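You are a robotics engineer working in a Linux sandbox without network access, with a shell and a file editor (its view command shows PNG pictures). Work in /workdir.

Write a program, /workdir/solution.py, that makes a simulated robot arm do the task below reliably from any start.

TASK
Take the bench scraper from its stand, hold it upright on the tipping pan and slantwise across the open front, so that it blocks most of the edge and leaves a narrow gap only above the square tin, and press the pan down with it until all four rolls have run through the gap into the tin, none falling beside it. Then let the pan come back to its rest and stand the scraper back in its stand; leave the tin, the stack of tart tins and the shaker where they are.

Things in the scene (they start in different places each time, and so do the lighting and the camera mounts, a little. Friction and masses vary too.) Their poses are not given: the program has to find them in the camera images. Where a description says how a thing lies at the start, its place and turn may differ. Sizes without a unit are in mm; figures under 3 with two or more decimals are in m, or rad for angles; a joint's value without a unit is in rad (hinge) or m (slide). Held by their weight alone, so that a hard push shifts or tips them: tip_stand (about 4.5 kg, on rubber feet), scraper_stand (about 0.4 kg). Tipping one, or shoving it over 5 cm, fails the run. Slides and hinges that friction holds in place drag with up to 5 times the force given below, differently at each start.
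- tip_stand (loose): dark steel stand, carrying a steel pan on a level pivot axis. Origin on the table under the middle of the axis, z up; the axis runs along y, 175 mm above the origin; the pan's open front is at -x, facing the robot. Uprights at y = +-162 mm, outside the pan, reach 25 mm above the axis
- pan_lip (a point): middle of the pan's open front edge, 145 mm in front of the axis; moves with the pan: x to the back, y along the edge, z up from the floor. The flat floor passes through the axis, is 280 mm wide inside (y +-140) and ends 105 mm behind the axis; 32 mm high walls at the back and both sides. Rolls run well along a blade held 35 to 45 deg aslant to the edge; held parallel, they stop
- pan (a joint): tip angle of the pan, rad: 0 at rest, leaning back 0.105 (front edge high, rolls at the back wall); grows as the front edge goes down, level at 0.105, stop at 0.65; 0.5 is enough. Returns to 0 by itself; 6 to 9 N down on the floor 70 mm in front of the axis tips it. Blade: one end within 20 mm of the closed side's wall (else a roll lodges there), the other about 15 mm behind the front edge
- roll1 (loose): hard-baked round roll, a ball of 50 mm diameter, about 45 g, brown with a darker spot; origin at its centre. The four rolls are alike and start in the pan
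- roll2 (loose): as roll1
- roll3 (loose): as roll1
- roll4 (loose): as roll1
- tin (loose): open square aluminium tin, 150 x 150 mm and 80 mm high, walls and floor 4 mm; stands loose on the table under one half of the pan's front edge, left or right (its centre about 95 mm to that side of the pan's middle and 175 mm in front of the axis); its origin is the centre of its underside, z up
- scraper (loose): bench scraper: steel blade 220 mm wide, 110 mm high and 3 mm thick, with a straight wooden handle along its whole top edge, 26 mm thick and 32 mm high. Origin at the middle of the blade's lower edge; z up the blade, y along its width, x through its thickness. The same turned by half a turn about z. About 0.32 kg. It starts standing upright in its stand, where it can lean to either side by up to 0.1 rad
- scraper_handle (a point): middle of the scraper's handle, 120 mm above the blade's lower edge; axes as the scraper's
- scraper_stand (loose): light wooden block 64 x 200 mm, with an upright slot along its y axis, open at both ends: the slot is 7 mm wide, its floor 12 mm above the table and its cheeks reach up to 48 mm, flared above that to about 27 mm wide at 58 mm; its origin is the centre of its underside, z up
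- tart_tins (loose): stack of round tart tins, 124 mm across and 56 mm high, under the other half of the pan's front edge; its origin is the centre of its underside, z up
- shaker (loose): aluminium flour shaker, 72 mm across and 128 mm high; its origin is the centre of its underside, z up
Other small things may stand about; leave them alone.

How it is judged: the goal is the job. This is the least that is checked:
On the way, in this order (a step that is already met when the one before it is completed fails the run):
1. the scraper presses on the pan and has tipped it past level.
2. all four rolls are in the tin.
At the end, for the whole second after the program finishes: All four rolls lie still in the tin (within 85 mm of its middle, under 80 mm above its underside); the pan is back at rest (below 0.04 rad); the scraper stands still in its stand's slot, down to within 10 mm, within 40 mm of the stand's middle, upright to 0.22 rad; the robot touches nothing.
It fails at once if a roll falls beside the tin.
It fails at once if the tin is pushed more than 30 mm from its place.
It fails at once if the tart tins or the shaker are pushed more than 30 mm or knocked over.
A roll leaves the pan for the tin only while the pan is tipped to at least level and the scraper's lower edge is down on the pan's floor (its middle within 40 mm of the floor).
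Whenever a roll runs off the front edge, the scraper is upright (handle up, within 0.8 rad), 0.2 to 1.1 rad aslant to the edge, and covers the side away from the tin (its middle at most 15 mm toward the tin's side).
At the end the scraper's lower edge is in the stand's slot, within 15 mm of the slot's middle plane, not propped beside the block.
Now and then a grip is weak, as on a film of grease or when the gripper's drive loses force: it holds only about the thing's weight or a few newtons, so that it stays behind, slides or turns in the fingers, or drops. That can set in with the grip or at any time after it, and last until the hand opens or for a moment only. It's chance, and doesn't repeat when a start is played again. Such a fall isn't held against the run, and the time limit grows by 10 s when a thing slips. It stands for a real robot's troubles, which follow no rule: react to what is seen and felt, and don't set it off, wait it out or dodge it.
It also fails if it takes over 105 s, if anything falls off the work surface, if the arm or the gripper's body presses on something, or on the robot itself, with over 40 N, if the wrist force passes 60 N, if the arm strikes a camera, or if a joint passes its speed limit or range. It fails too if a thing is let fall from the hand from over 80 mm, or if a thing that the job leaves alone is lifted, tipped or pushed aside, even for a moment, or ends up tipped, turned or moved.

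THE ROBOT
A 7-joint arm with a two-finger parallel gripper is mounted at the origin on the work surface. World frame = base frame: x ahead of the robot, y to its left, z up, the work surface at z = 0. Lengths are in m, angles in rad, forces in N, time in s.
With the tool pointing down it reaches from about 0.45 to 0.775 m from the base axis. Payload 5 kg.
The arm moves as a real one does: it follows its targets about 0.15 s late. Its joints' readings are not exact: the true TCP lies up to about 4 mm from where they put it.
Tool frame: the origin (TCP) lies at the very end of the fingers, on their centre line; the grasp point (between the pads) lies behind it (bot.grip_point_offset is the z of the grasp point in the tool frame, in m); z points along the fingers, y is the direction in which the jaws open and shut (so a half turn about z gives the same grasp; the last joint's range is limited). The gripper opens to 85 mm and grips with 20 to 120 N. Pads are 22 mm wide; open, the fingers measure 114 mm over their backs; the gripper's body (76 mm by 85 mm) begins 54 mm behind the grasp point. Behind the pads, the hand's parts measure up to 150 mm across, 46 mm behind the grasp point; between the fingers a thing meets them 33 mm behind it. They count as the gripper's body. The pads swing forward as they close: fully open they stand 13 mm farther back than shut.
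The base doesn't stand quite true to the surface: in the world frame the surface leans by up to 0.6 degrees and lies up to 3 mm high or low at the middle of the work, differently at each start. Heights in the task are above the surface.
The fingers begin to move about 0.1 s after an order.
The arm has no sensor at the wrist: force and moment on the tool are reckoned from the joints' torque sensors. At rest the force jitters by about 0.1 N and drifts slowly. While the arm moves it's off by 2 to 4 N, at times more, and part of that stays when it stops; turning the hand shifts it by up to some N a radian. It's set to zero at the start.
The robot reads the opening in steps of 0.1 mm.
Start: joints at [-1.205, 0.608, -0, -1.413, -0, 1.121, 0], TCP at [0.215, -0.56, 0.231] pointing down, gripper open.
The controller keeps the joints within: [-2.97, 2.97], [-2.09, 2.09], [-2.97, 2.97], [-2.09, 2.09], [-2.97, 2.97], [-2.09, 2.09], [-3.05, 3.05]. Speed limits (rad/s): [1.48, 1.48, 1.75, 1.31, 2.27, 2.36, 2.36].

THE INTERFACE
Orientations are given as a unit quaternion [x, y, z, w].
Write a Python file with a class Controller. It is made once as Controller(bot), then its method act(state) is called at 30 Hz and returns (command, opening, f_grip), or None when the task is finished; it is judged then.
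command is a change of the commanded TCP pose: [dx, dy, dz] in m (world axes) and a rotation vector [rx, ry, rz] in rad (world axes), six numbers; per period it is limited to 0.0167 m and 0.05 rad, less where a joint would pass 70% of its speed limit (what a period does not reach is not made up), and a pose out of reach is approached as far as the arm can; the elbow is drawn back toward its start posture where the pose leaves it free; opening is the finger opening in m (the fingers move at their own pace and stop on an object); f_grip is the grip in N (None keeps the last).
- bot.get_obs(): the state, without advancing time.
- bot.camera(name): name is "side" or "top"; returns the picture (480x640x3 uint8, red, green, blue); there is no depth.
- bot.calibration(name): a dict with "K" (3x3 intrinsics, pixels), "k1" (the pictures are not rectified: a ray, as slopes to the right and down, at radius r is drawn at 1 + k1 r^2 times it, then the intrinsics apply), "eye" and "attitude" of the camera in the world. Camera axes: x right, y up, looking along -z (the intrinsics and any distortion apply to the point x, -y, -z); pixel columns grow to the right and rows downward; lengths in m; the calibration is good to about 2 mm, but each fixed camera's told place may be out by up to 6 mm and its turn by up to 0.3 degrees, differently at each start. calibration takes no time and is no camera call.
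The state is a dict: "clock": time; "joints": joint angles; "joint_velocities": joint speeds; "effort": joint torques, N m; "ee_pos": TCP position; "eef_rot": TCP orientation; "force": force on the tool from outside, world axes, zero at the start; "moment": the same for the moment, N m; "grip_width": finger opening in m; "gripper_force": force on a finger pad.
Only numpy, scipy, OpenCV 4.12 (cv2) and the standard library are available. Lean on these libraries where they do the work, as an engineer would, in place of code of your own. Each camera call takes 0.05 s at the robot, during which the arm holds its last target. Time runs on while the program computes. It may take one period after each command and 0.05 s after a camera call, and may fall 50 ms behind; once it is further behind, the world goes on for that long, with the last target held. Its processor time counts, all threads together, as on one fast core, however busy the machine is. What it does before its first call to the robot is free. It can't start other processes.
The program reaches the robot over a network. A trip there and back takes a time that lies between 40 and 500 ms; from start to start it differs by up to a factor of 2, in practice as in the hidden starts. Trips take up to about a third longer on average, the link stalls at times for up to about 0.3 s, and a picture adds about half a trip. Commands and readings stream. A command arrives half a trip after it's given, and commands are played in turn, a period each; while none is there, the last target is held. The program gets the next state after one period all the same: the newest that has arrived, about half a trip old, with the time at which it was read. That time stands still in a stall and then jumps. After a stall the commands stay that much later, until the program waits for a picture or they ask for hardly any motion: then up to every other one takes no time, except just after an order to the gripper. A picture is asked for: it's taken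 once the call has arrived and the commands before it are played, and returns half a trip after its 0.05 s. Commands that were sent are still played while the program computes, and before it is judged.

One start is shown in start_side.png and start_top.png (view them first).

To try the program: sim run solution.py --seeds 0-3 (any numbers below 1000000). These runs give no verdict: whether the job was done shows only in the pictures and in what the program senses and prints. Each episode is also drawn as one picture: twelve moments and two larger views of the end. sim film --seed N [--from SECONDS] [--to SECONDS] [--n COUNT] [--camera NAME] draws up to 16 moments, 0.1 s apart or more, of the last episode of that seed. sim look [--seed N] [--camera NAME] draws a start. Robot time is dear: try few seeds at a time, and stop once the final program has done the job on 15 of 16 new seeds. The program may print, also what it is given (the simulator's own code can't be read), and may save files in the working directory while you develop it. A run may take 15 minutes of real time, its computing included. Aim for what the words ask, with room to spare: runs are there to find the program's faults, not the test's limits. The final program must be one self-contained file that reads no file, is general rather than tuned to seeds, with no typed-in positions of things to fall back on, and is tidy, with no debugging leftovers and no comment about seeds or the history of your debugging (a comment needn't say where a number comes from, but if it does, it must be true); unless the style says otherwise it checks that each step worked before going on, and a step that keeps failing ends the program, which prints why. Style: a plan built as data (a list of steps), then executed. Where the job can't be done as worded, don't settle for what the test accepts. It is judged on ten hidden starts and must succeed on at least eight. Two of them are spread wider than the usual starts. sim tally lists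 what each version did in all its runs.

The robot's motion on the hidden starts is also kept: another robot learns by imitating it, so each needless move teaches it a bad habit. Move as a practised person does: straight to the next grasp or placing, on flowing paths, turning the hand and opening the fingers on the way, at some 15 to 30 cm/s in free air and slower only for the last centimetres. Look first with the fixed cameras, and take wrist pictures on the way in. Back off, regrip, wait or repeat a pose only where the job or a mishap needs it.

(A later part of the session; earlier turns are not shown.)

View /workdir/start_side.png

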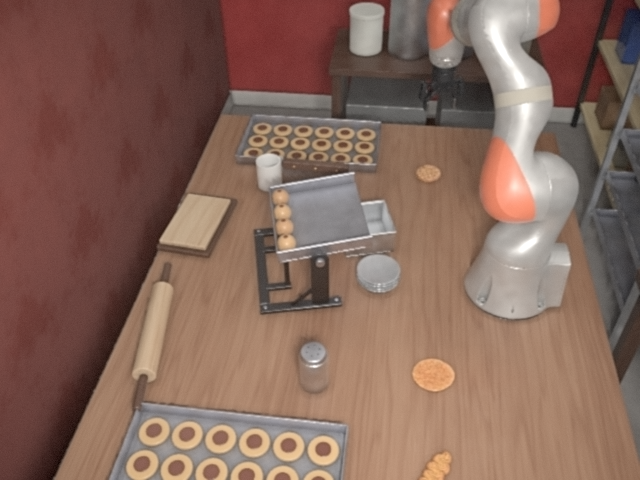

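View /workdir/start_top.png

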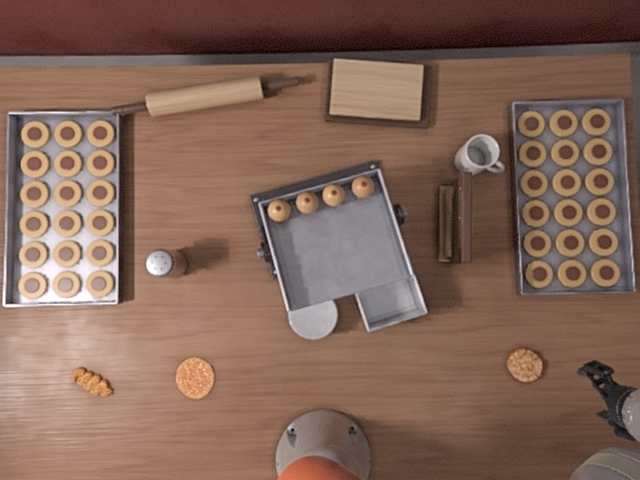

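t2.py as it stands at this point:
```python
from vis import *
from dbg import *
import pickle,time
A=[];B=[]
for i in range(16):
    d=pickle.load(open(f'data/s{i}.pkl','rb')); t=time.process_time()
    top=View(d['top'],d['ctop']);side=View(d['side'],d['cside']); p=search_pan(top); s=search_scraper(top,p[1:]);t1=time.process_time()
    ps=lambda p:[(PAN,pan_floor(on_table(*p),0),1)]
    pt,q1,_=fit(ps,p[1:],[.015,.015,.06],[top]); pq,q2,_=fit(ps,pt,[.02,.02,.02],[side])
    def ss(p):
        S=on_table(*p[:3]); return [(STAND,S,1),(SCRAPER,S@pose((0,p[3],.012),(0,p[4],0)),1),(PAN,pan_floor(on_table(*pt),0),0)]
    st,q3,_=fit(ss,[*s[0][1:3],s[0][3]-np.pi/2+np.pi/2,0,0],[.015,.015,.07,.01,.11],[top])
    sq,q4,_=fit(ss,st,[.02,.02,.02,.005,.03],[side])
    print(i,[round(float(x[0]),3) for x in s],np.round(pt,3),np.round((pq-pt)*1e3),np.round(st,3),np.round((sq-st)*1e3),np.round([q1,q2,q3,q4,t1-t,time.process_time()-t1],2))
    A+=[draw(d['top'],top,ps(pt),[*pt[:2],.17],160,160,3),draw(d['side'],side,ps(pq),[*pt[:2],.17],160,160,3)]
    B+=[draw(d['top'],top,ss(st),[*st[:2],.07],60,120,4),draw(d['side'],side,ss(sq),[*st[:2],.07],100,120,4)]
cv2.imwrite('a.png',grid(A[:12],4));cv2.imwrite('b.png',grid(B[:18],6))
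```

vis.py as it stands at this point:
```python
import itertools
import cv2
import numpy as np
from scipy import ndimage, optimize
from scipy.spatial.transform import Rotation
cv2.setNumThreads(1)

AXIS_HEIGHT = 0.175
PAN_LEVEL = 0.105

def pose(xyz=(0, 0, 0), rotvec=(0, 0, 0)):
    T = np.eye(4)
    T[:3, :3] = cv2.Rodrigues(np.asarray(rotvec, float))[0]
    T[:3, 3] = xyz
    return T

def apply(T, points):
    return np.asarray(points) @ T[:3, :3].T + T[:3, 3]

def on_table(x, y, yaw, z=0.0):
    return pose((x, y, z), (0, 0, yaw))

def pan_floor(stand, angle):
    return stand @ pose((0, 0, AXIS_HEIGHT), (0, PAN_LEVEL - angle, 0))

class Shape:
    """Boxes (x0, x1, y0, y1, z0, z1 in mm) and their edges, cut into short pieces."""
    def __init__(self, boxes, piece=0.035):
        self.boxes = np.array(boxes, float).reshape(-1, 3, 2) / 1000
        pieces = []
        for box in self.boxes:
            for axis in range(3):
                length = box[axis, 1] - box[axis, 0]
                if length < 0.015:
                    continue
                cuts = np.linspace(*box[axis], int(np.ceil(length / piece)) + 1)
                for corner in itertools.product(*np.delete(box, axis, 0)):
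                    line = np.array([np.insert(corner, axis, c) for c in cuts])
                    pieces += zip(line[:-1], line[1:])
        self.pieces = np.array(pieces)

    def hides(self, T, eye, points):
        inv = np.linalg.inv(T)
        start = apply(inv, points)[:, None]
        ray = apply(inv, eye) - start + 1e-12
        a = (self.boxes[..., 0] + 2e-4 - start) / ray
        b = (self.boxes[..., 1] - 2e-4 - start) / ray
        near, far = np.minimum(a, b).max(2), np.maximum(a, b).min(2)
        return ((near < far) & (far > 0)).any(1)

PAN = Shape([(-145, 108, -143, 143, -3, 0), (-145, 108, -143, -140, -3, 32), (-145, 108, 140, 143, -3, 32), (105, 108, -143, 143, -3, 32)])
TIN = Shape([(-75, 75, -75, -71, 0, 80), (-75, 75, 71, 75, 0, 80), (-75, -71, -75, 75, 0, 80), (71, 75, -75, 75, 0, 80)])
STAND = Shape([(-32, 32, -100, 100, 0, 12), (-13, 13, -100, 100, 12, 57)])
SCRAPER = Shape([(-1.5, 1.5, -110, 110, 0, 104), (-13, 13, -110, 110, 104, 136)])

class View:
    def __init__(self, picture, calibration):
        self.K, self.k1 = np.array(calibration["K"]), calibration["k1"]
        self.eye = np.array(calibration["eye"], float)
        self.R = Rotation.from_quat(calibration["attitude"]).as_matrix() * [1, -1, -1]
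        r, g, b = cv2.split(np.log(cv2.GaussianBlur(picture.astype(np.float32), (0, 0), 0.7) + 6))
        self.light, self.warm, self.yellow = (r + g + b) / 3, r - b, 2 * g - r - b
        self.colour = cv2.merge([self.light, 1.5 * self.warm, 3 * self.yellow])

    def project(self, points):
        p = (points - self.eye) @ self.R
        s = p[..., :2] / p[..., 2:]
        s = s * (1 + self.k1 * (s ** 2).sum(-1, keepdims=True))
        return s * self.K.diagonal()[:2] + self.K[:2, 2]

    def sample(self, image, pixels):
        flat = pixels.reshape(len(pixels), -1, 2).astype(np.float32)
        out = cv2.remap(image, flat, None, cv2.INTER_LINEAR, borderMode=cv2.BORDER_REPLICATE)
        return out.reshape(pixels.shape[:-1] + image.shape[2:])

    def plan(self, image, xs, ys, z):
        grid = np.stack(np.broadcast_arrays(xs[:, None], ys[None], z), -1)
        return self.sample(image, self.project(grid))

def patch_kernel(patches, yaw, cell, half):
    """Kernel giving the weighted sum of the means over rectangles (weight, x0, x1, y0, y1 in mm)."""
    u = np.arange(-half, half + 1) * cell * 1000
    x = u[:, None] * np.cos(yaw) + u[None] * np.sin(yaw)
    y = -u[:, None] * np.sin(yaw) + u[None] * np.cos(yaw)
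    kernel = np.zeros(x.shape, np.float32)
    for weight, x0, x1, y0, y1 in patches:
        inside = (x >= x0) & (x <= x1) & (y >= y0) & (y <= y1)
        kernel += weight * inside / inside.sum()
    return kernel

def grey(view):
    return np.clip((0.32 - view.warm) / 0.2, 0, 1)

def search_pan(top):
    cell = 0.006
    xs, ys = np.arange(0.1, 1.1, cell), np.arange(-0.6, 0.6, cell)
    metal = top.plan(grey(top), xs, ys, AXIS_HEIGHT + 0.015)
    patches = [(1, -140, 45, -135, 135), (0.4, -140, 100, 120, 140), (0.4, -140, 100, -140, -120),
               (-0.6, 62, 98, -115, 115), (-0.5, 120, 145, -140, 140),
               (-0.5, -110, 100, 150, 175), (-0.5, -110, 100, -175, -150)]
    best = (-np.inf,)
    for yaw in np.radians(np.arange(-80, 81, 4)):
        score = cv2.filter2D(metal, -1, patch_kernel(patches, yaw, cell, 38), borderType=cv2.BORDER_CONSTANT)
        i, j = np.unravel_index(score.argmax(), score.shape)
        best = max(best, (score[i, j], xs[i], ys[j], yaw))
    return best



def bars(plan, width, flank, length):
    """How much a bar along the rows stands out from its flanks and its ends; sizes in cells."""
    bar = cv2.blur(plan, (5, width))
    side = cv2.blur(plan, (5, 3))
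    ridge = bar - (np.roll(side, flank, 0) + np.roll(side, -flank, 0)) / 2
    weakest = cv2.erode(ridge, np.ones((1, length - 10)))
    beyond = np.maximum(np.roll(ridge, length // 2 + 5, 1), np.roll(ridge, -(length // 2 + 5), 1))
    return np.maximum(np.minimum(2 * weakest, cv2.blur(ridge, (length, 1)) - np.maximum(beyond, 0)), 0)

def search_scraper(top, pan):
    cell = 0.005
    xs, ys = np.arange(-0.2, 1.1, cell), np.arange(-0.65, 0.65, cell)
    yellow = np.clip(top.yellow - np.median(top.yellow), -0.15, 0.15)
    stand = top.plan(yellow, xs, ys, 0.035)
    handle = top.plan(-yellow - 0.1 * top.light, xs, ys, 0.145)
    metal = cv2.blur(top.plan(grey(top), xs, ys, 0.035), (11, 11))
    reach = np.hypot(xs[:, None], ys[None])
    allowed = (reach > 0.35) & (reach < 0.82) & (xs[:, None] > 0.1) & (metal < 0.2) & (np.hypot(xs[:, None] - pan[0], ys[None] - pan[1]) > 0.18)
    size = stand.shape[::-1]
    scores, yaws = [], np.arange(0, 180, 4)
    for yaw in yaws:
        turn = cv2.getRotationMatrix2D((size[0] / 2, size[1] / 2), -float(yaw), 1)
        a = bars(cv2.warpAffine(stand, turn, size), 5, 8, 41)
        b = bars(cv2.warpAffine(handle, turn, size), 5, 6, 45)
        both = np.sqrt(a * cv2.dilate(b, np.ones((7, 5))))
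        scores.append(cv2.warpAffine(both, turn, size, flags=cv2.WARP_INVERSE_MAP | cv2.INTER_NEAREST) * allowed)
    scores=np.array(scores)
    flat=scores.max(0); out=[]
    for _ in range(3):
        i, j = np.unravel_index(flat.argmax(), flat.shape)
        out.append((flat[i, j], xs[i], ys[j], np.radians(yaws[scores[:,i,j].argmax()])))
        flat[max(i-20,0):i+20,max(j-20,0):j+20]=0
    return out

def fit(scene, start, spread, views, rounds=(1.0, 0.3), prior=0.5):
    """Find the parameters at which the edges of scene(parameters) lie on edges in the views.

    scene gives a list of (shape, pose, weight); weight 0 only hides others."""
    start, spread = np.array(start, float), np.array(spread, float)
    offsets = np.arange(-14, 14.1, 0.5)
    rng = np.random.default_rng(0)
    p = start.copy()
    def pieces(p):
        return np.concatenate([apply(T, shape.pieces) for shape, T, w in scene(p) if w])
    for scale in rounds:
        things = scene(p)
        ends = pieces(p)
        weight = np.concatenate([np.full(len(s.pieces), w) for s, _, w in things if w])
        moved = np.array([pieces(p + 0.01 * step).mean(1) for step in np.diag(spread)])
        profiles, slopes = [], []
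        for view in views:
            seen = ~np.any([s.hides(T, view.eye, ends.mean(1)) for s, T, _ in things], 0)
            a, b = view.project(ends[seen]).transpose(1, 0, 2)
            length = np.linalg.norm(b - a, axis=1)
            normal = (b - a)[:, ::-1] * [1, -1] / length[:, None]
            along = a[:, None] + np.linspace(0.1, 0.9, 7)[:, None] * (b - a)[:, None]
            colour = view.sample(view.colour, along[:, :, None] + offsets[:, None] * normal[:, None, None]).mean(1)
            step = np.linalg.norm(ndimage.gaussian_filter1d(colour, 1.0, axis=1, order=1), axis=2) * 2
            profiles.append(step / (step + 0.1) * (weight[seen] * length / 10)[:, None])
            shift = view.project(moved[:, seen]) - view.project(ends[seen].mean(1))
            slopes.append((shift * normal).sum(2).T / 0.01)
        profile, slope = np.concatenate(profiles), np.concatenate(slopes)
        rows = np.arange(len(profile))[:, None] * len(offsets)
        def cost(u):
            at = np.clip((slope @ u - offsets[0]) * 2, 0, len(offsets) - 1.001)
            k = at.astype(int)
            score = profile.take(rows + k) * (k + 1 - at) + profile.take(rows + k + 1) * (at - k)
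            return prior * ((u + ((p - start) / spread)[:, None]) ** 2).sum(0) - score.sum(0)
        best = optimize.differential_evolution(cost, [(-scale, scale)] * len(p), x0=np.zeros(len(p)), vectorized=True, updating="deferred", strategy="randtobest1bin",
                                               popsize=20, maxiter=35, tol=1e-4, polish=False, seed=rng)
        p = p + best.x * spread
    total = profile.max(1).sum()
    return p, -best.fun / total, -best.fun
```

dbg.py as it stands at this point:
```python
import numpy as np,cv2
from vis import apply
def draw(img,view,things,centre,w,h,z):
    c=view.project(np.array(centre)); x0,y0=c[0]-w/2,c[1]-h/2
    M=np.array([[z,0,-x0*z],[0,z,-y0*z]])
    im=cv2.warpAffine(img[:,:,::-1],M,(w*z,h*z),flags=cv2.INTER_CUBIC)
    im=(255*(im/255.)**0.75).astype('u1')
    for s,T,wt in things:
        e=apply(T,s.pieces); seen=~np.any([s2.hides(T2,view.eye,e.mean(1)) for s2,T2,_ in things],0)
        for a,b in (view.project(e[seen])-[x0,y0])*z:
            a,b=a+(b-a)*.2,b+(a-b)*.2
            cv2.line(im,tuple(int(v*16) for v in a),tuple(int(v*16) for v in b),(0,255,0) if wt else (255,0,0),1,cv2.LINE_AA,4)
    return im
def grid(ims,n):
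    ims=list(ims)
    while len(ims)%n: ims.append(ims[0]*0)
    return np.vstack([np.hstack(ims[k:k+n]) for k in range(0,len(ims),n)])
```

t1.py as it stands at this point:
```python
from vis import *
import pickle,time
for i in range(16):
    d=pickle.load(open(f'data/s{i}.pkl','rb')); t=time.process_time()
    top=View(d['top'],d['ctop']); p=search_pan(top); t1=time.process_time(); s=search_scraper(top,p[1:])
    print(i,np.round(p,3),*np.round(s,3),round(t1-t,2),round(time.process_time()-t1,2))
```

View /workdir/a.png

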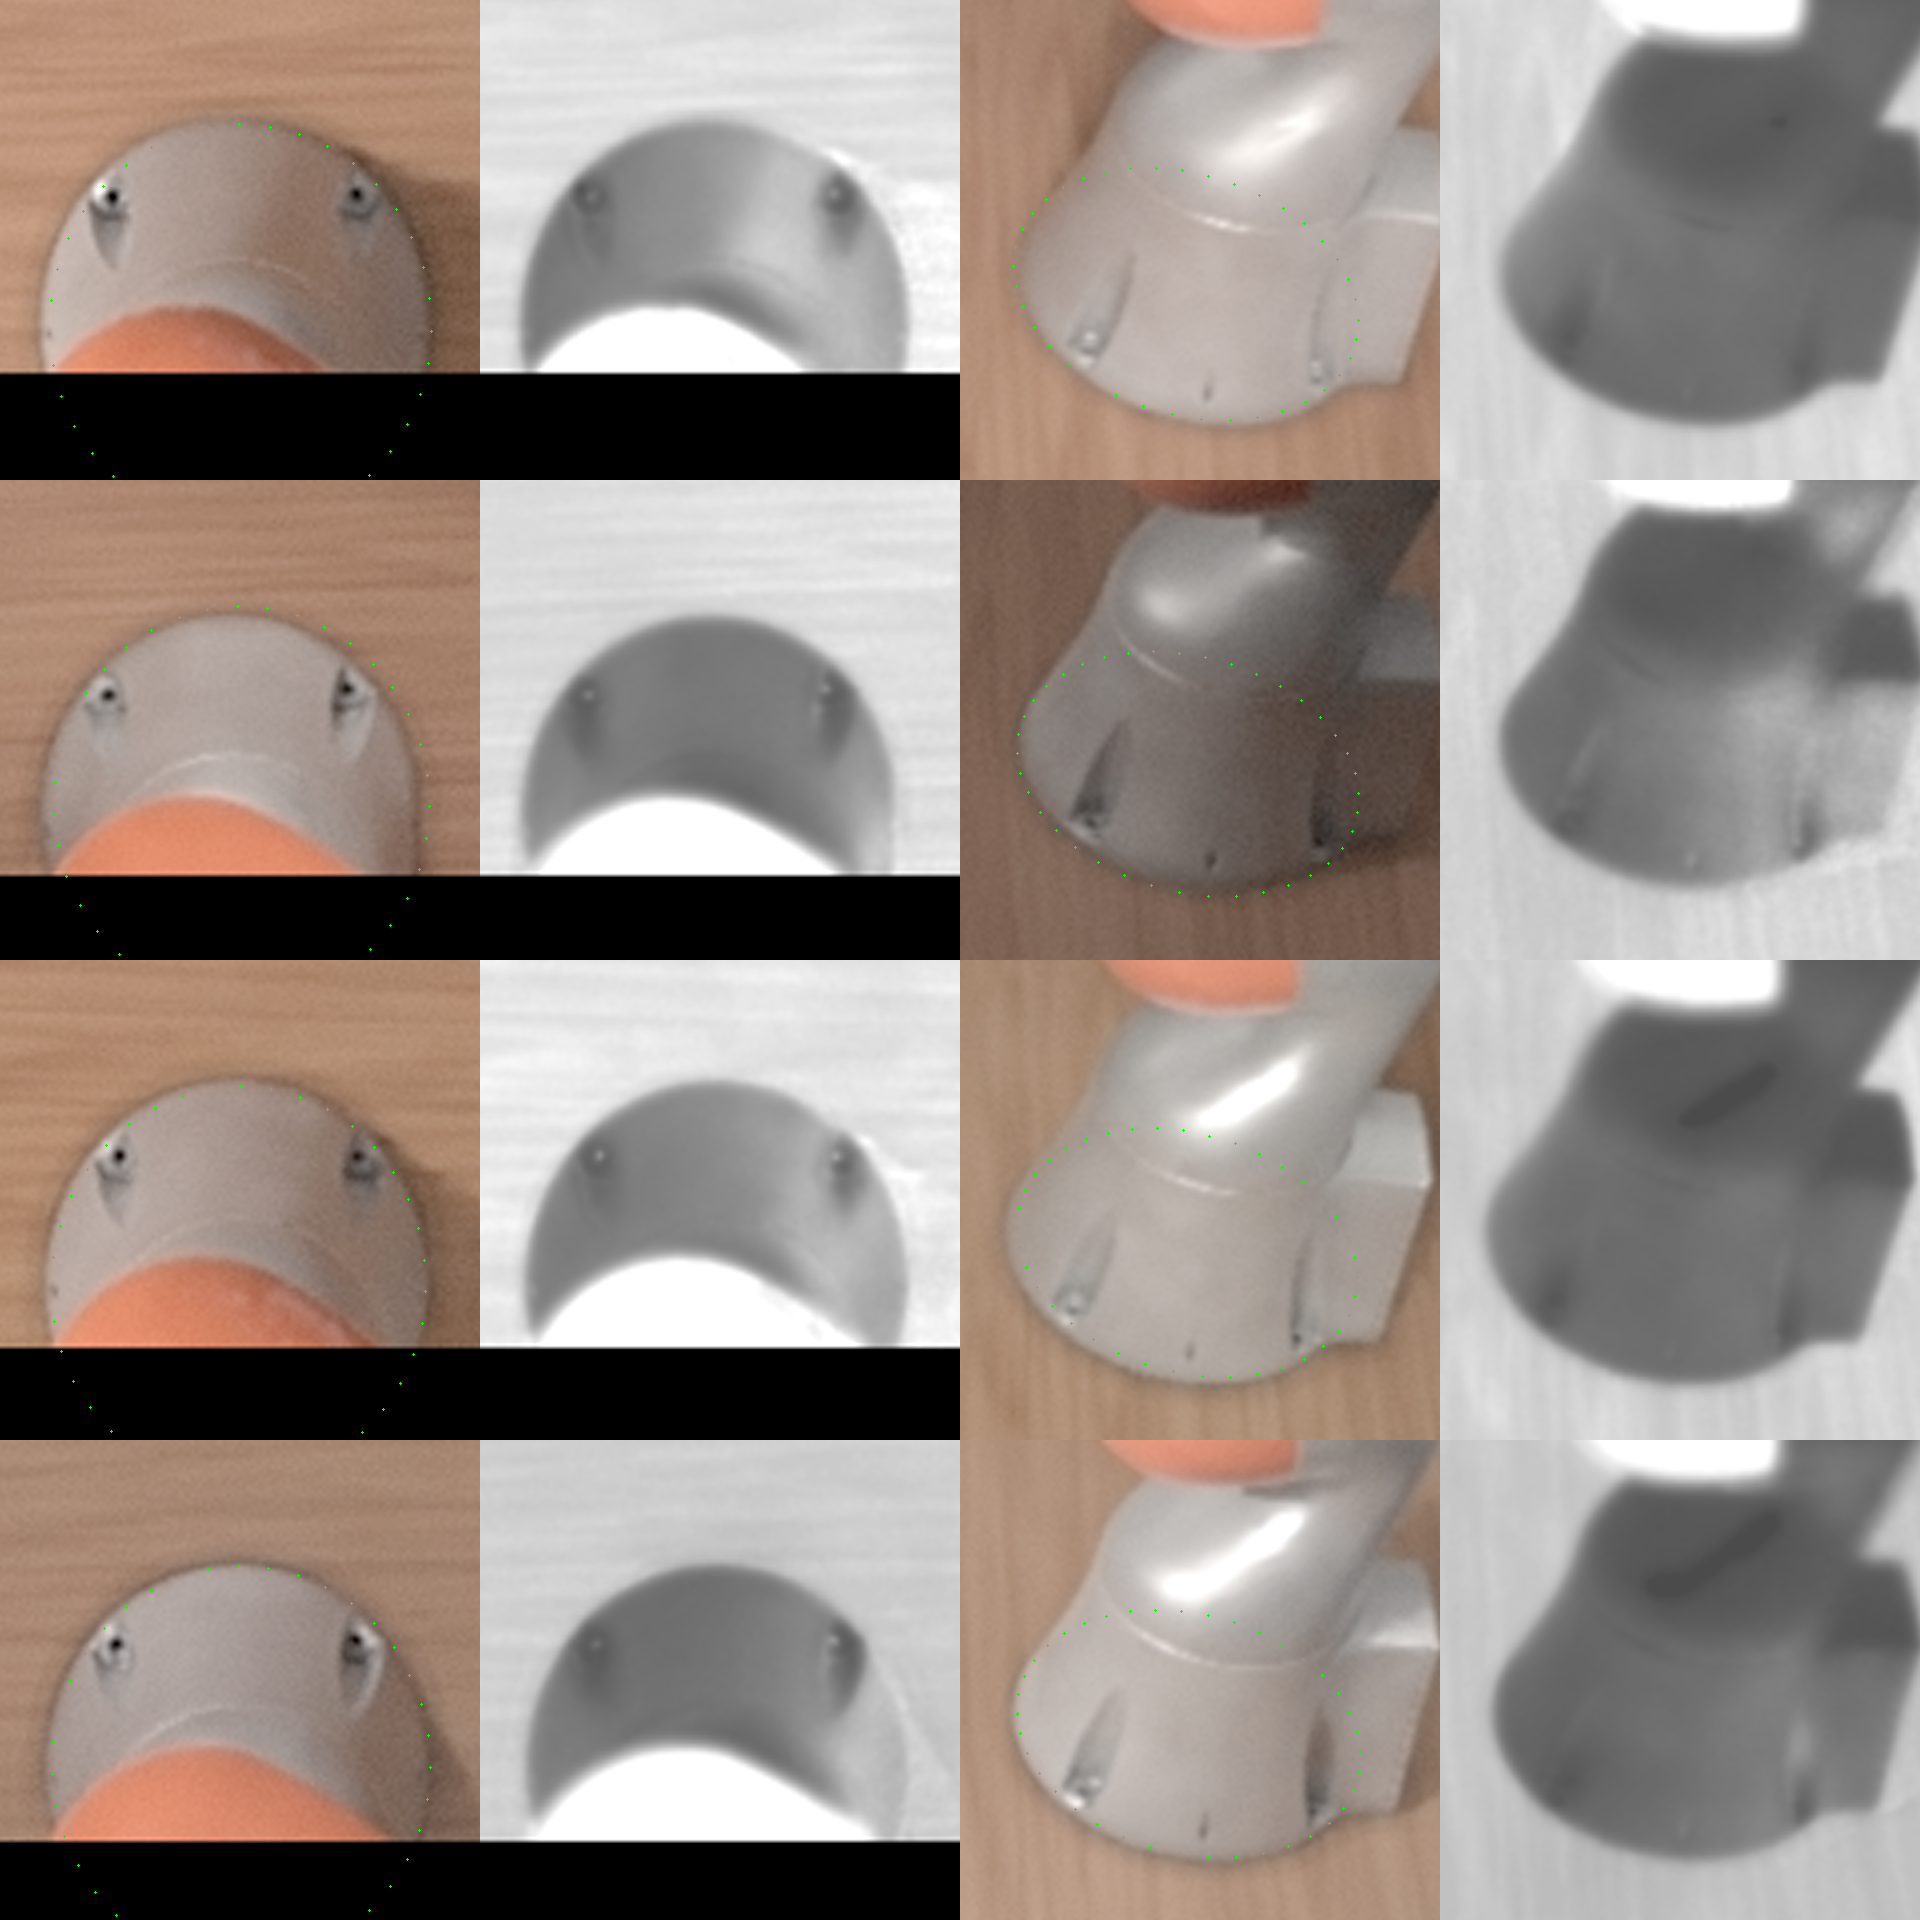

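```bash
cd /workdir; python3 - <<'E'
s=open('vis.py').read()
a=s.index('class Shape'); b=s.index('class View')
s=s[:a]+'''# Colour of each material against the table, as (light, warm, yellow); see View.
TABLE, STEEL, RIM, PINE, WALNUT, BLADE, BLACK = range(7)
COLOURS = np.array([(0, 0, 0), (0, -0.6, 0.1), (0.5, -0.6, 0.1), (0.2, -0.05, 0.45),
                    (-0.35, -0.15, -0.15), (-0.35, -0.15, 0.15), (-1.2, -0.6, 0.1)])

class Shape:
    """Boxes (material, x0, x1, y0, y1, z0, z1 in mm) and their edges, cut into short pieces."""
    def __init__(self, boxes, piece=0.035):
        self.materials = np.array([box[0] for box in boxes])
        self.boxes = np.array([box[1:] for box in boxes], float).reshape(-1, 3, 2) / 1000
        pieces = []
        for box in self.boxes:
            for axis in range(3):
                length = box[axis, 1] - box[axis, 0]
                if length < 0.010:
                    continue
                cuts = np.linspace(*box[axis], int(np.ceil(length / piece)) + 1)
                for corner in itertools.product(*np.delete(box, axis, 0)):
                    line = np.array([np.insert(corner, axis, c) for c in cuts])
                    pieces += zip(line[:-1], line[1:])
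        self.pieces = np.array(pieces)

def cast(things, eye, points):
    """For rays from the eye through the points: material first met, and where (1 is at the point)."""
    depths = [np.full((len(points), 1), 9.0)]
    for shape, T, _ in things:
        inv = np.linalg.inv(T)
        start = apply(inv, eye)
        ray = apply(inv, points)[:, None] - start + 1e-12
        a, b = (shape.boxes[..., 0] - start) / ray, (shape.boxes[..., 1] - start) / ray
        near, far = np.minimum(a, b).max(2), np.maximum(a, b).min(2)
        depths.append(np.where(near < far, near, np.inf))
    depths = np.hstack(depths)
    materials = np.concatenate([[TABLE]] + [shape.materials for shape, _, _ in things])
    return materials[depths.argmin(1)], depths.min(1)

def outlines(things, eye, ends):
    """Which edge pieces show a change of material, and the change of colour across them."""
    middle = ends.mean(1)
    across = np.cross(ends[:, 1] - ends[:, 0], middle - eye)
    across *= 3e-4 / np.linalg.norm(across, axis=1, keepdims=True)
    (a, depth_a), (b, depth_b) = cast(things, eye, middle + across), cast(things, eye, middle - across)
    seen = (a != b) & (np.minimum(depth_a, depth_b) > 0.997)
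    return seen, (COLOURS[a] - COLOURS[b])[seen]

PAN = Shape([(STEEL, -145, 108, -143, 143, -3, 0), (STEEL, -145, 108, -143, -140, 0, 30), (STEEL, -145, 108, 140, 143, 0, 30), (STEEL, 105, 108, -143, 143, 0, 30),
   (RIM, -145, 110, -145, -140, 30, 33), (RIM, -145, 110, 140, 145, 30, 33), (RIM, 105, 110, -145, 145, 30, 33)])
TIN = Shape([(STEEL, -75, 75, -75, 75, 0, 80)])
STAND = Shape([(PINE, -32, 32, -100, 100, 0, 12), (PINE, -13, 13, -93, 93, 12, 58)])
SCRAPER = Shape([(BLADE, -1.5, 1.5, -110, 110, 0, 104), (WALNUT, -13, 13, -110, 110, 108, 132), (WALNUT, -10, 10, -110, 110, 104, 136)])

'''+s[b:]
s=s.replace('''            seen = ~np.any([s.hides(T, view.eye, ends.mean(1)) for s, T, _ in things], 0)
''','''            seen, contrast = outlines(things, view.eye, ends)
            contrast /= np.linalg.norm(contrast, axis=1, keepdims=True)
''').replace('''            step = np.linalg.norm(ndimage.gaussian_filter1d(colour, 1.0, axis=1, order=1), axis=2) * 2
            profiles.append(step / (step + 0.1)''','''            step = 2 * (ndimage.gaussian_filter1d(colour, 1.0, axis=1, order=1) * contrast[:, None]).sum(2)
            profiles.append(step / np.hypot(step, 0.12)''').replace("total = profile.max(1).sum()","total = abs(profile).max(1).sum()")
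s+='''
FOOT_RADIUS=0.121
def find_foot(view, arc):
    angles = np.radians(np.linspace(*arc, 60))
    out = np.c_[np.cos(angles), np.sin(angles), np.zeros(60)]
    radii = FOOT_RADIUS + np.arange(-0.03, 0.03, 0.0005)
    warm = view.sample(view.warm, view.project(out[:, None] * radii[:, None]))
    rise = ndimage.gaussian_filter1d(warm, 3, axis=1, order=1)
    edge = radii[rise.argmax(1)]
    r = optimize.least_squares(lambda p: edge - FOOT_RADIUS - out[:, :2] @ p[:2], [0, 0], loss="cauchy", f_scale=0.001)
    r3 = optimize.least_squares(lambda p: edge - FOOT_RADIUS - out[:, :2] @ p[:2]-p[2], [0, 0,0], loss="cauchy", f_scale=0.001)
    return r.x, np.median(abs(r.fun)), r3.x
'''
open('vis.py','w').write(s)
s=open('dbg.py').read()
s=s.replace("import apply","import apply,outlines").replace("seen=~np.any([s2.hides(T2,view.eye,e.mean(1)) for s2,T2,_ in things],0)","seen=outlines(things,view.eye,e)[0]")
open('dbg.py','w').write(s)
s=open('t2.py').read()
s=s.replace("    A+=","    f1=find_foot(top,(-90,90));f2=find_foot(side,(0,130)); print('      foot',*[np.round(x*1e3,1) for x in f1+f2],'diff',np.round((f2[0]-f1[0])*1e3))\n    A+=")
s=s.replace("A=[]","np.set_printoptions(suppress=True);A=[]")
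open('t2.py','w').write(s)
E
python3 t2.py
```

View /workdir/b.png

```text
0 [0.073, 0.021, 0.017] [ 0.632 -0.12  -0.255] [-12. -21.  26.] [ 0.425  0.34   1.378  0.006 -0.017] [-10.  -4.   2.   1.  13.] [0.84 0.32 0.71 0.84 0.64 0.66]
      foot [3.4 4.5] 0.9 [1.1 4.2 1.7] [-4.3  3.1] 0.3 [-3.6  4.6 -1.3] diff [-8. -1.]
1 [0.107, 0.019, 0.013] [ 0.619 -0.08  -0.209] [  9. -11.  10.] [ 0.623  0.3    1.636  0.003 -0.021] [  6. -12.   1.  -2.  39.] [0.84 0.64 0.9  0.69 0.56 0.64]
      foot [-6.5  7.6] 0.3 [-5.   7.9 -1.2] [-1.9 -8.1] 0.6 [-0.1 -5.6 -2.6] diff [  5. -16.]
2 [0.094, 0.033, 0.02] [ 0.564 -0.117 -0.574] [ 0.  7. -9.] [ 0.553  0.324  1.659  0.003 -0.054] [ 4.  3.  1.  5. 15.] [0.82 0.38 0.6  0.54 0.56 0.62]
      foot [3.3 2.4] 0.6 [1.7 2.1 1.4] [8.1 6.4] 0.3 [ 8.9  8.1 -1.5] diff [5. 4.]
3 [0.083, 0.042, 0.03] [ 0.602  0.009 -0.034] [ 5. -5. -7.] [ 0.504 -0.295  1.649  0.003  0.002] [-4. -0.  1.  2. 26.] [0.85 0.67 0.77 0.35 0.56 0.6 ]
      foot [-0.2 -2.8] 0.5 [-1.4 -3.   1. ] [-1.9 -6.3] 0.5 [-1.5 -5.5 -0.8] diff [-2. -4.]
4 [0.092, 0.046, 0.035] [ 0.607 -0.108 -0.443] [ 4. -5. -1.] [ 0.45   0.333  1.764 -0.001 -0.04 ] [-0. -5.  9.  0. -1.] [0.77 0.39 0.6  0.61 0.55 0.64]
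      foot [-3.2  7.3] 1.0 [-1.1  7.2 -1.4] [-3.  -4.8] 0.4 [-2.6 -4.1 -0.7] diff [  0. -12.]
5 [0.071, 0.061, 0.043] [ 0.61   0.03  -0.049] [8. 5. 1.] [ 0.515 -0.439  1.594 -0.002 -0.022] [ 2. 14. -2.  1. 22.] [0.79 0.51 0.64 0.53 0.54 0.65]
      foot [0.  3.4] 0.4 [ 1.2  3.6 -1. ] [3.7 1.8] 0.5 [ 4.5  3.4 -1.5] diff [ 4. -2.]
6 [0.06, 0.051, 0.044] [ 0.641 -0.035 -0.052] [ 5. -3.  8.] [ 0.616  0.284  1.521  0.006 -0.005] [ 4. -0.  0. -1. 26.] [0.76 0.39 0.73 0.54 0.58 0.6 ]
      foot [-4.4 -1. ] 0.7 [-7.4 -1.3  1.3] [-6.2  0.1] 1.3 [-1.7  6.8 -6.5] diff [-2.  1.]
7 [0.101, 0.012, 0.009] [ 0.593 -0.001 -0.465] [ 1.  0. -9.] [ 0.453 -0.398  1.329  0.004 -0.012] [ 1.  4. -5. -0. 15.] [0.76 0.39 0.85 0.7  0.51 0.67]
      foot [ 2.3 -1.1] 0.4 [ 1.4 -1.2  0.6] [1.9 0.9] 0.3 [ 2.3  1.7 -0.7] diff [-0.  2.]
8 [0.108, 0.032, 0.03] [0.609 0.021 0.065] [18. -5.  6.] [ 0.549  0.282  1.395 -0.002  0.006] [ -1.  13.  -1.   2. -39.] [0.83 0.63 0.46 0.44 0.53 0.63]
      foot [-3.1 -2.7] 0.6 [-4.6 -2.7  1.2] [ -8.  -13.3] 0.6 [ -6.8 -11.1  -2.1] diff [ -5. -11.]
9 [0.086, 0.034, 0.019] [0.603 0.057 0.256] [-5. 17.  8.] [ 0.587 -0.307  1.555 -0.004  0.008] [  2. -15.   3.  -1.  -4.] [0.85 0.4  0.85 0.54 0.57 0.75]
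      foot [6.1 5.3] 0.6 [ 6.8  5.4 -0.6] [ 6.  10.2] 0.5 [ 7.8 13.5 -3.2] diff [-0.  5.]
10 [0.094, 0.027, 0.027] [0.668 0.036 0.01 ] [ 2. 11.  7.] [ 0.594 -0.292  1.754 -0.002  0.002] [-1. 17.  2.  1. 13.] [0.84 0.53 0.87 0.57 0.58 0.64]
      foot [-2.4  5.3] 0.6 [-1.8  5.5 -0.5] [-3.2  7.1] 0.7 [-1.  10.7 -3.4] diff [-1.  2.]
11 [0.07, 0.028, 0.019] [ 0.613 -0.087 -0.149] [19. -0. -3.] [ 0.411  0.32   1.34  -0.003 -0.044] [24. -2.  4. -1.  5.] [0.87 0.62 0.74 0.43 0.54 0.63]
      foot [-6.9 -0.7] 0.3 [-7.7 -0.9  0.7] [ 7.3 -4.3] 0.4 [ 7.8 -3.2 -0.9] diff [14. -4.]
12 [0.069, 0.033, 0.03] [ 0.61  -0.066 -0.071] [14. -9. -1.] [ 0.59   0.38   1.71   0.002 -0.018] [ 4. -7.  1. -3. 39.] [0.82 0.58 0.77 0.75 0.54 0.68]
      foot [0.9 7.3] 0.3 [ 1.5  7.4 -0.5] [ 5.2 -5.2] 0.4 [ 5.2 -5.4  0.1] diff [  4. -13.]
13 [0.096, 0.025, 0.01] [ 0.601  0.001 -0.034] [-10. -10.   4.] [ 0.488  0.396  1.682 -0.006 -0.008] [-12. -13.   5.  -0.  20.] [0.85 0.64 0.84 0.87 0.54 0.7 ]
      foot [7.4 7.1] 0.4 [ 8.7  7.3 -1.1] [-4.6 -8.6] 0.7 [-1.8 -4.3 -4.4] diff [-12. -16.]
14 [0.09, 0.034, 0.029] [ 0.625 -0.013  0.195] [ 9. -9.  3.] [ 0.386  0.287  1.81  -0.004 -0.012] [14. -6.  3.  6. 36.] [0.86 0.52 0.72 0.69 0.53 0.63]
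      foot [-3.4  4.1] 0.3 [-3.5  4.   0.1] [ 6.  -4.7] 0.4 [ 6.6 -3.5 -1.1] diff [ 9. -9.]
15 [0.092, 0.038, 0.016] [ 0.633 -0.069 -0.196] [-1.  2. -3.] [ 0.535  0.284  1.361 -0.001 -0.021] [-9. -1. -0. -2. 36.] [0.88 0.55 0.8  0.8  0.54 0.64]
      foot [-1.2  3.3] 0.4 [-1.2  3.3  0. ] [-4.6  1.7] 0.4 [-3.5  3.6 -1.8] diff [-3. -2.]
```

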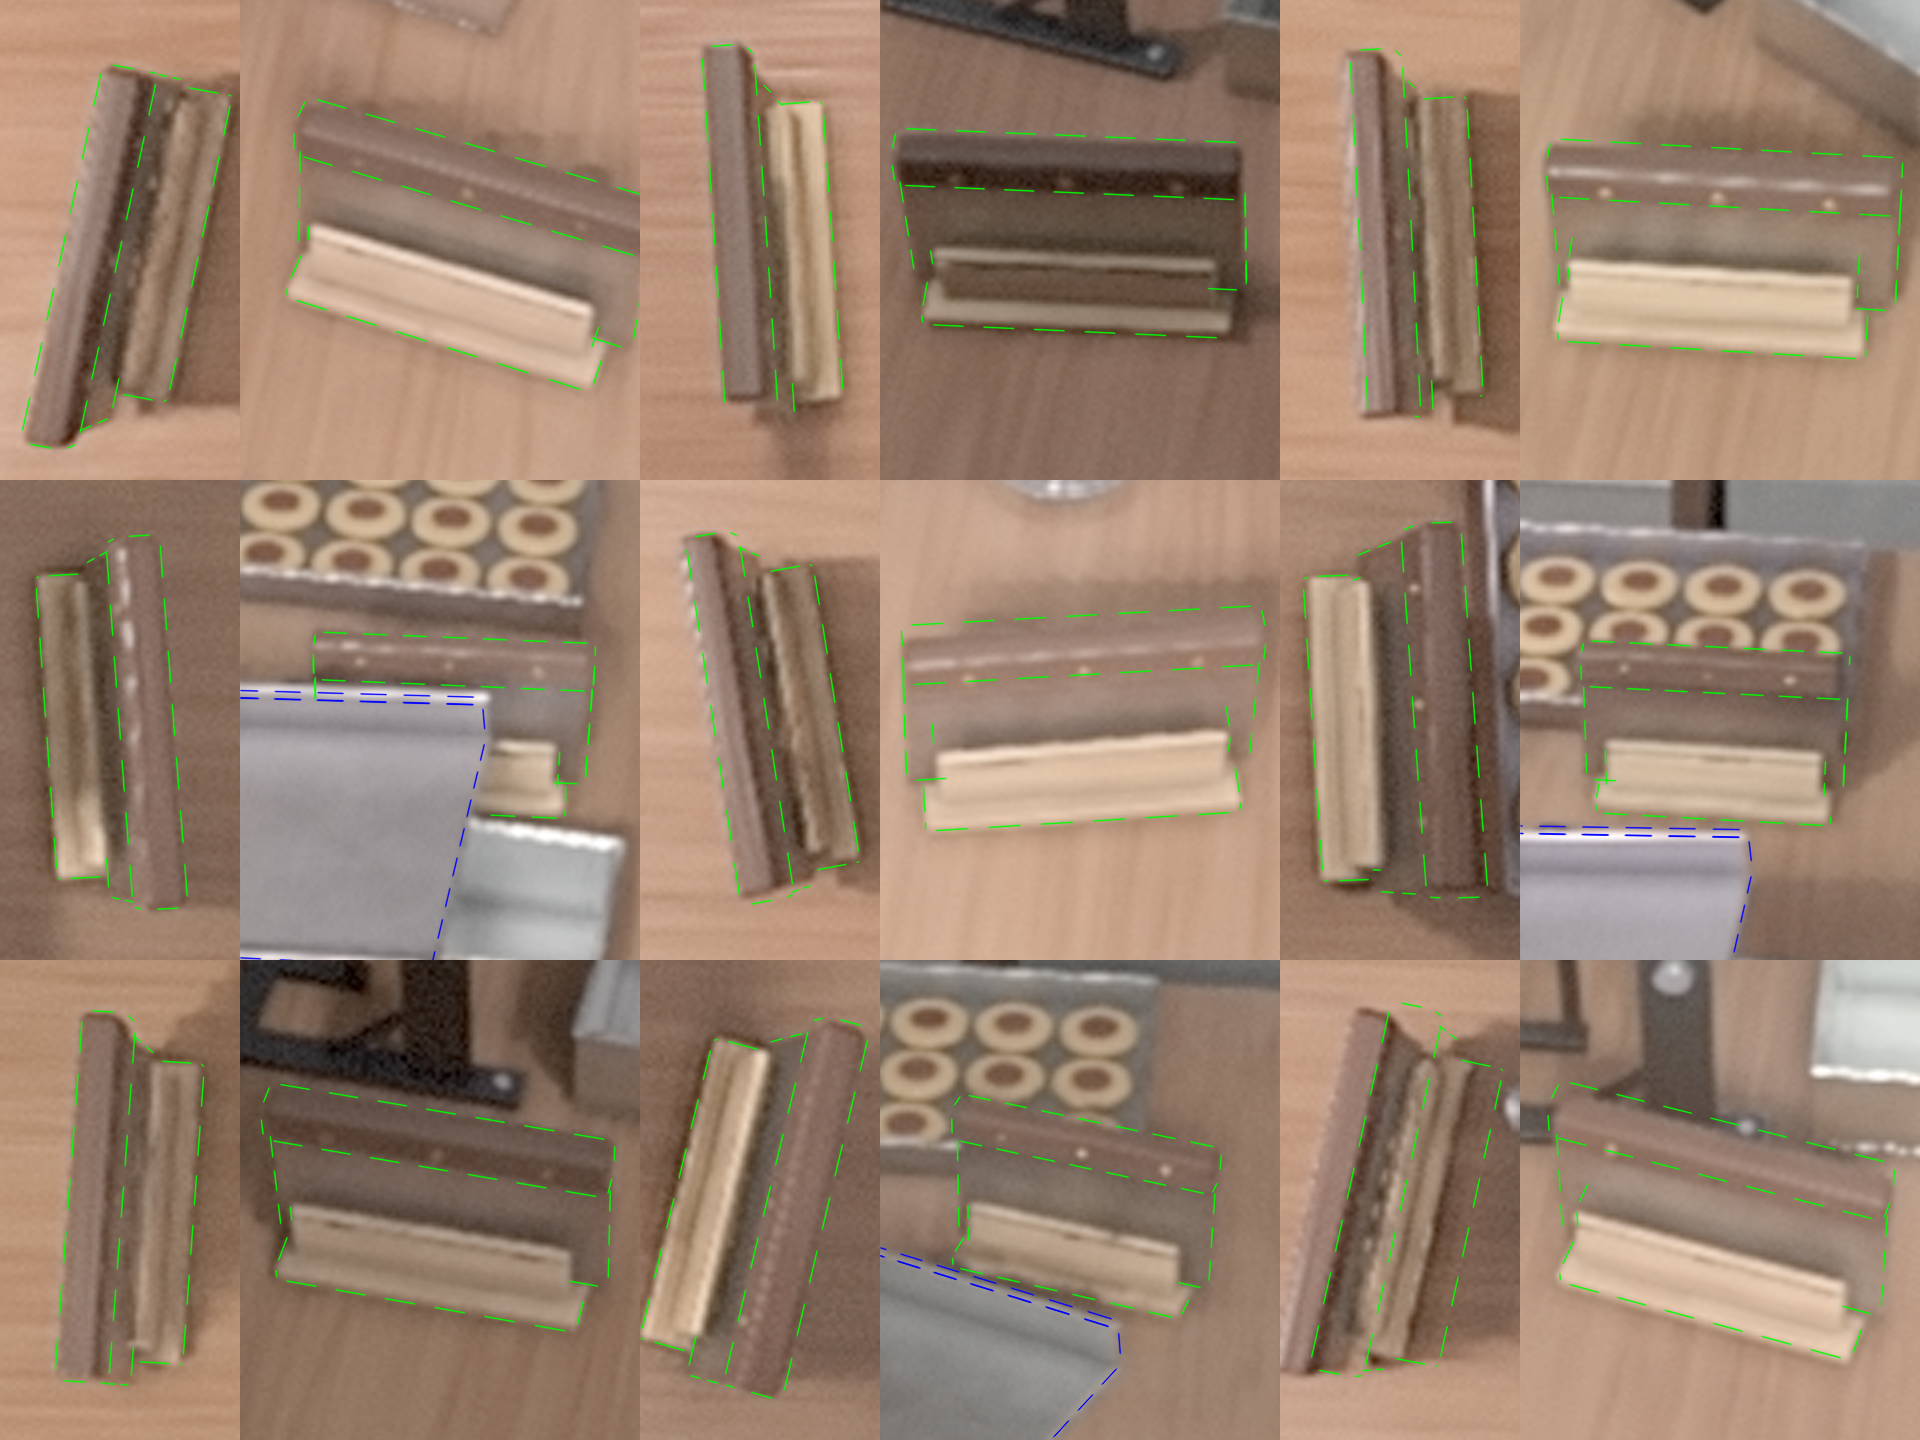

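```bash
cd /workdir; sed -i 's/(PINE, -13, 13, -93, 93, 12, 58)\]/(PINE, -11, 11, -91, 91, 12, 50), (PINE, -15, -11, -91, 91, 50, 58), (PINE, 11, 15, -91, 91, 50, 58)]/' vis.py
cat > t4.py <<'E'
from vis import *
from dbg import *
import pickle
A=[]
np.set_printoptions(suppress=True,linewidth=200)
acc={}
for i in range(16):
    d=pickle.load(open(f'data/s{i}.pkl','rb'))
    top=View(d['top'],d['ctop']); p=search_pan(top)
    ps=lambda p:[(PAN,pan_floor(on_table(*p),0),1)]
    pt,q1,_=fit(ps,p[1:],[.015,.015,.06],[top])
    F=ps(pt)[0][1]; u=np.arange(-12,12.1,1)/1000
    for n,P in dict(L=[[(x,.1425+v,.033) for v in u] for x in np.linspace(-.09,-.04,9)],R=[[(x,-.1425-v,.033) for v in u] for x in np.linspace(-.09,-.04,9)],B=[[(.1075+v,y,.033) for v in u] for y in np.linspace(-.1,.1,9)],F=[[(-.145-v,y,0) for v in u] for y in np.linspace(-.01,.01,9)]).items():
        acc.setdefault(n,[]).append(top.sample(top.colour,top.project(apply(F,np.array(P)))).mean(0))
    A+=[draw(d['top'],top,ps(pt),[*pt[:2],.17],160,160,4)]
for n in acc: print(n);print(np.round(np.mean(acc[n],0).T[:2],2))
cv2.imwrite('a.png',grid(A[:6],3))
E
python3 t4.py
```

View /workdir/a.png

```text
L
[[4.61 4.58 4.56 4.55 4.57 4.62 4.71 4.83 4.95 5.05 5.12 5.14 5.11 5.04 4.93 4.8  4.68 4.59 4.55 4.55 4.56 4.58 4.6  4.62 4.65]
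 [0.05 0.06 0.06 0.06 0.07 0.07 0.08 0.08 0.08 0.09 0.1  0.11 0.13 0.17 0.21 0.27 0.33 0.38 0.43 0.47 0.49 0.51 0.54 0.56 0.58]]
R
[[4.95 4.92 4.9  4.87 4.87 4.87 4.91 4.97 5.05 5.12 5.17 5.18 5.16 5.09 4.98 4.83 4.66 4.51 4.39 4.33 4.32 4.33 4.36 4.39 4.42]
 [0.03 0.03 0.03 0.04 0.04 0.04 0.04 0.04 0.05 0.05 0.06 0.07 0.09 0.12 0.16 0.22 0.3  0.39 0.48 0.56 0.61 0.65 0.68 0.69 0.71]]
B
[[4.73 4.73 4.71 4.69 4.68 4.67 4.68 4.71 4.77 4.83 4.88 4.9  4.87 4.79 4.69 4.57 4.45 4.38 4.35 4.36 4.39 4.43 4.47 4.52 4.56]
 [0.56 0.53 0.51 0.48 0.45 0.42 0.38 0.34 0.29 0.24 0.21 0.18 0.17 0.18 0.2  0.23 0.27 0.32 0.36 0.4  0.44 0.48 0.51 0.54 0.58]]
F
[[5.08 5.08 5.08 5.08 5.08 5.08 5.09 5.09 5.1  5.1  5.1  5.08 5.05 5.   4.92 4.83 4.73 4.63 4.55 4.49 4.46 4.46 4.46 4.46 4.47]
 [0.04 0.04 0.04 0.04 0.05 0.05 0.05 0.05 0.06 0.07 0.08 0.1  0.12 0.15 0.19 0.24 0.31 0.38 0.45 0.52 0.57 0.61 0.63 0.65 0.66]]
```

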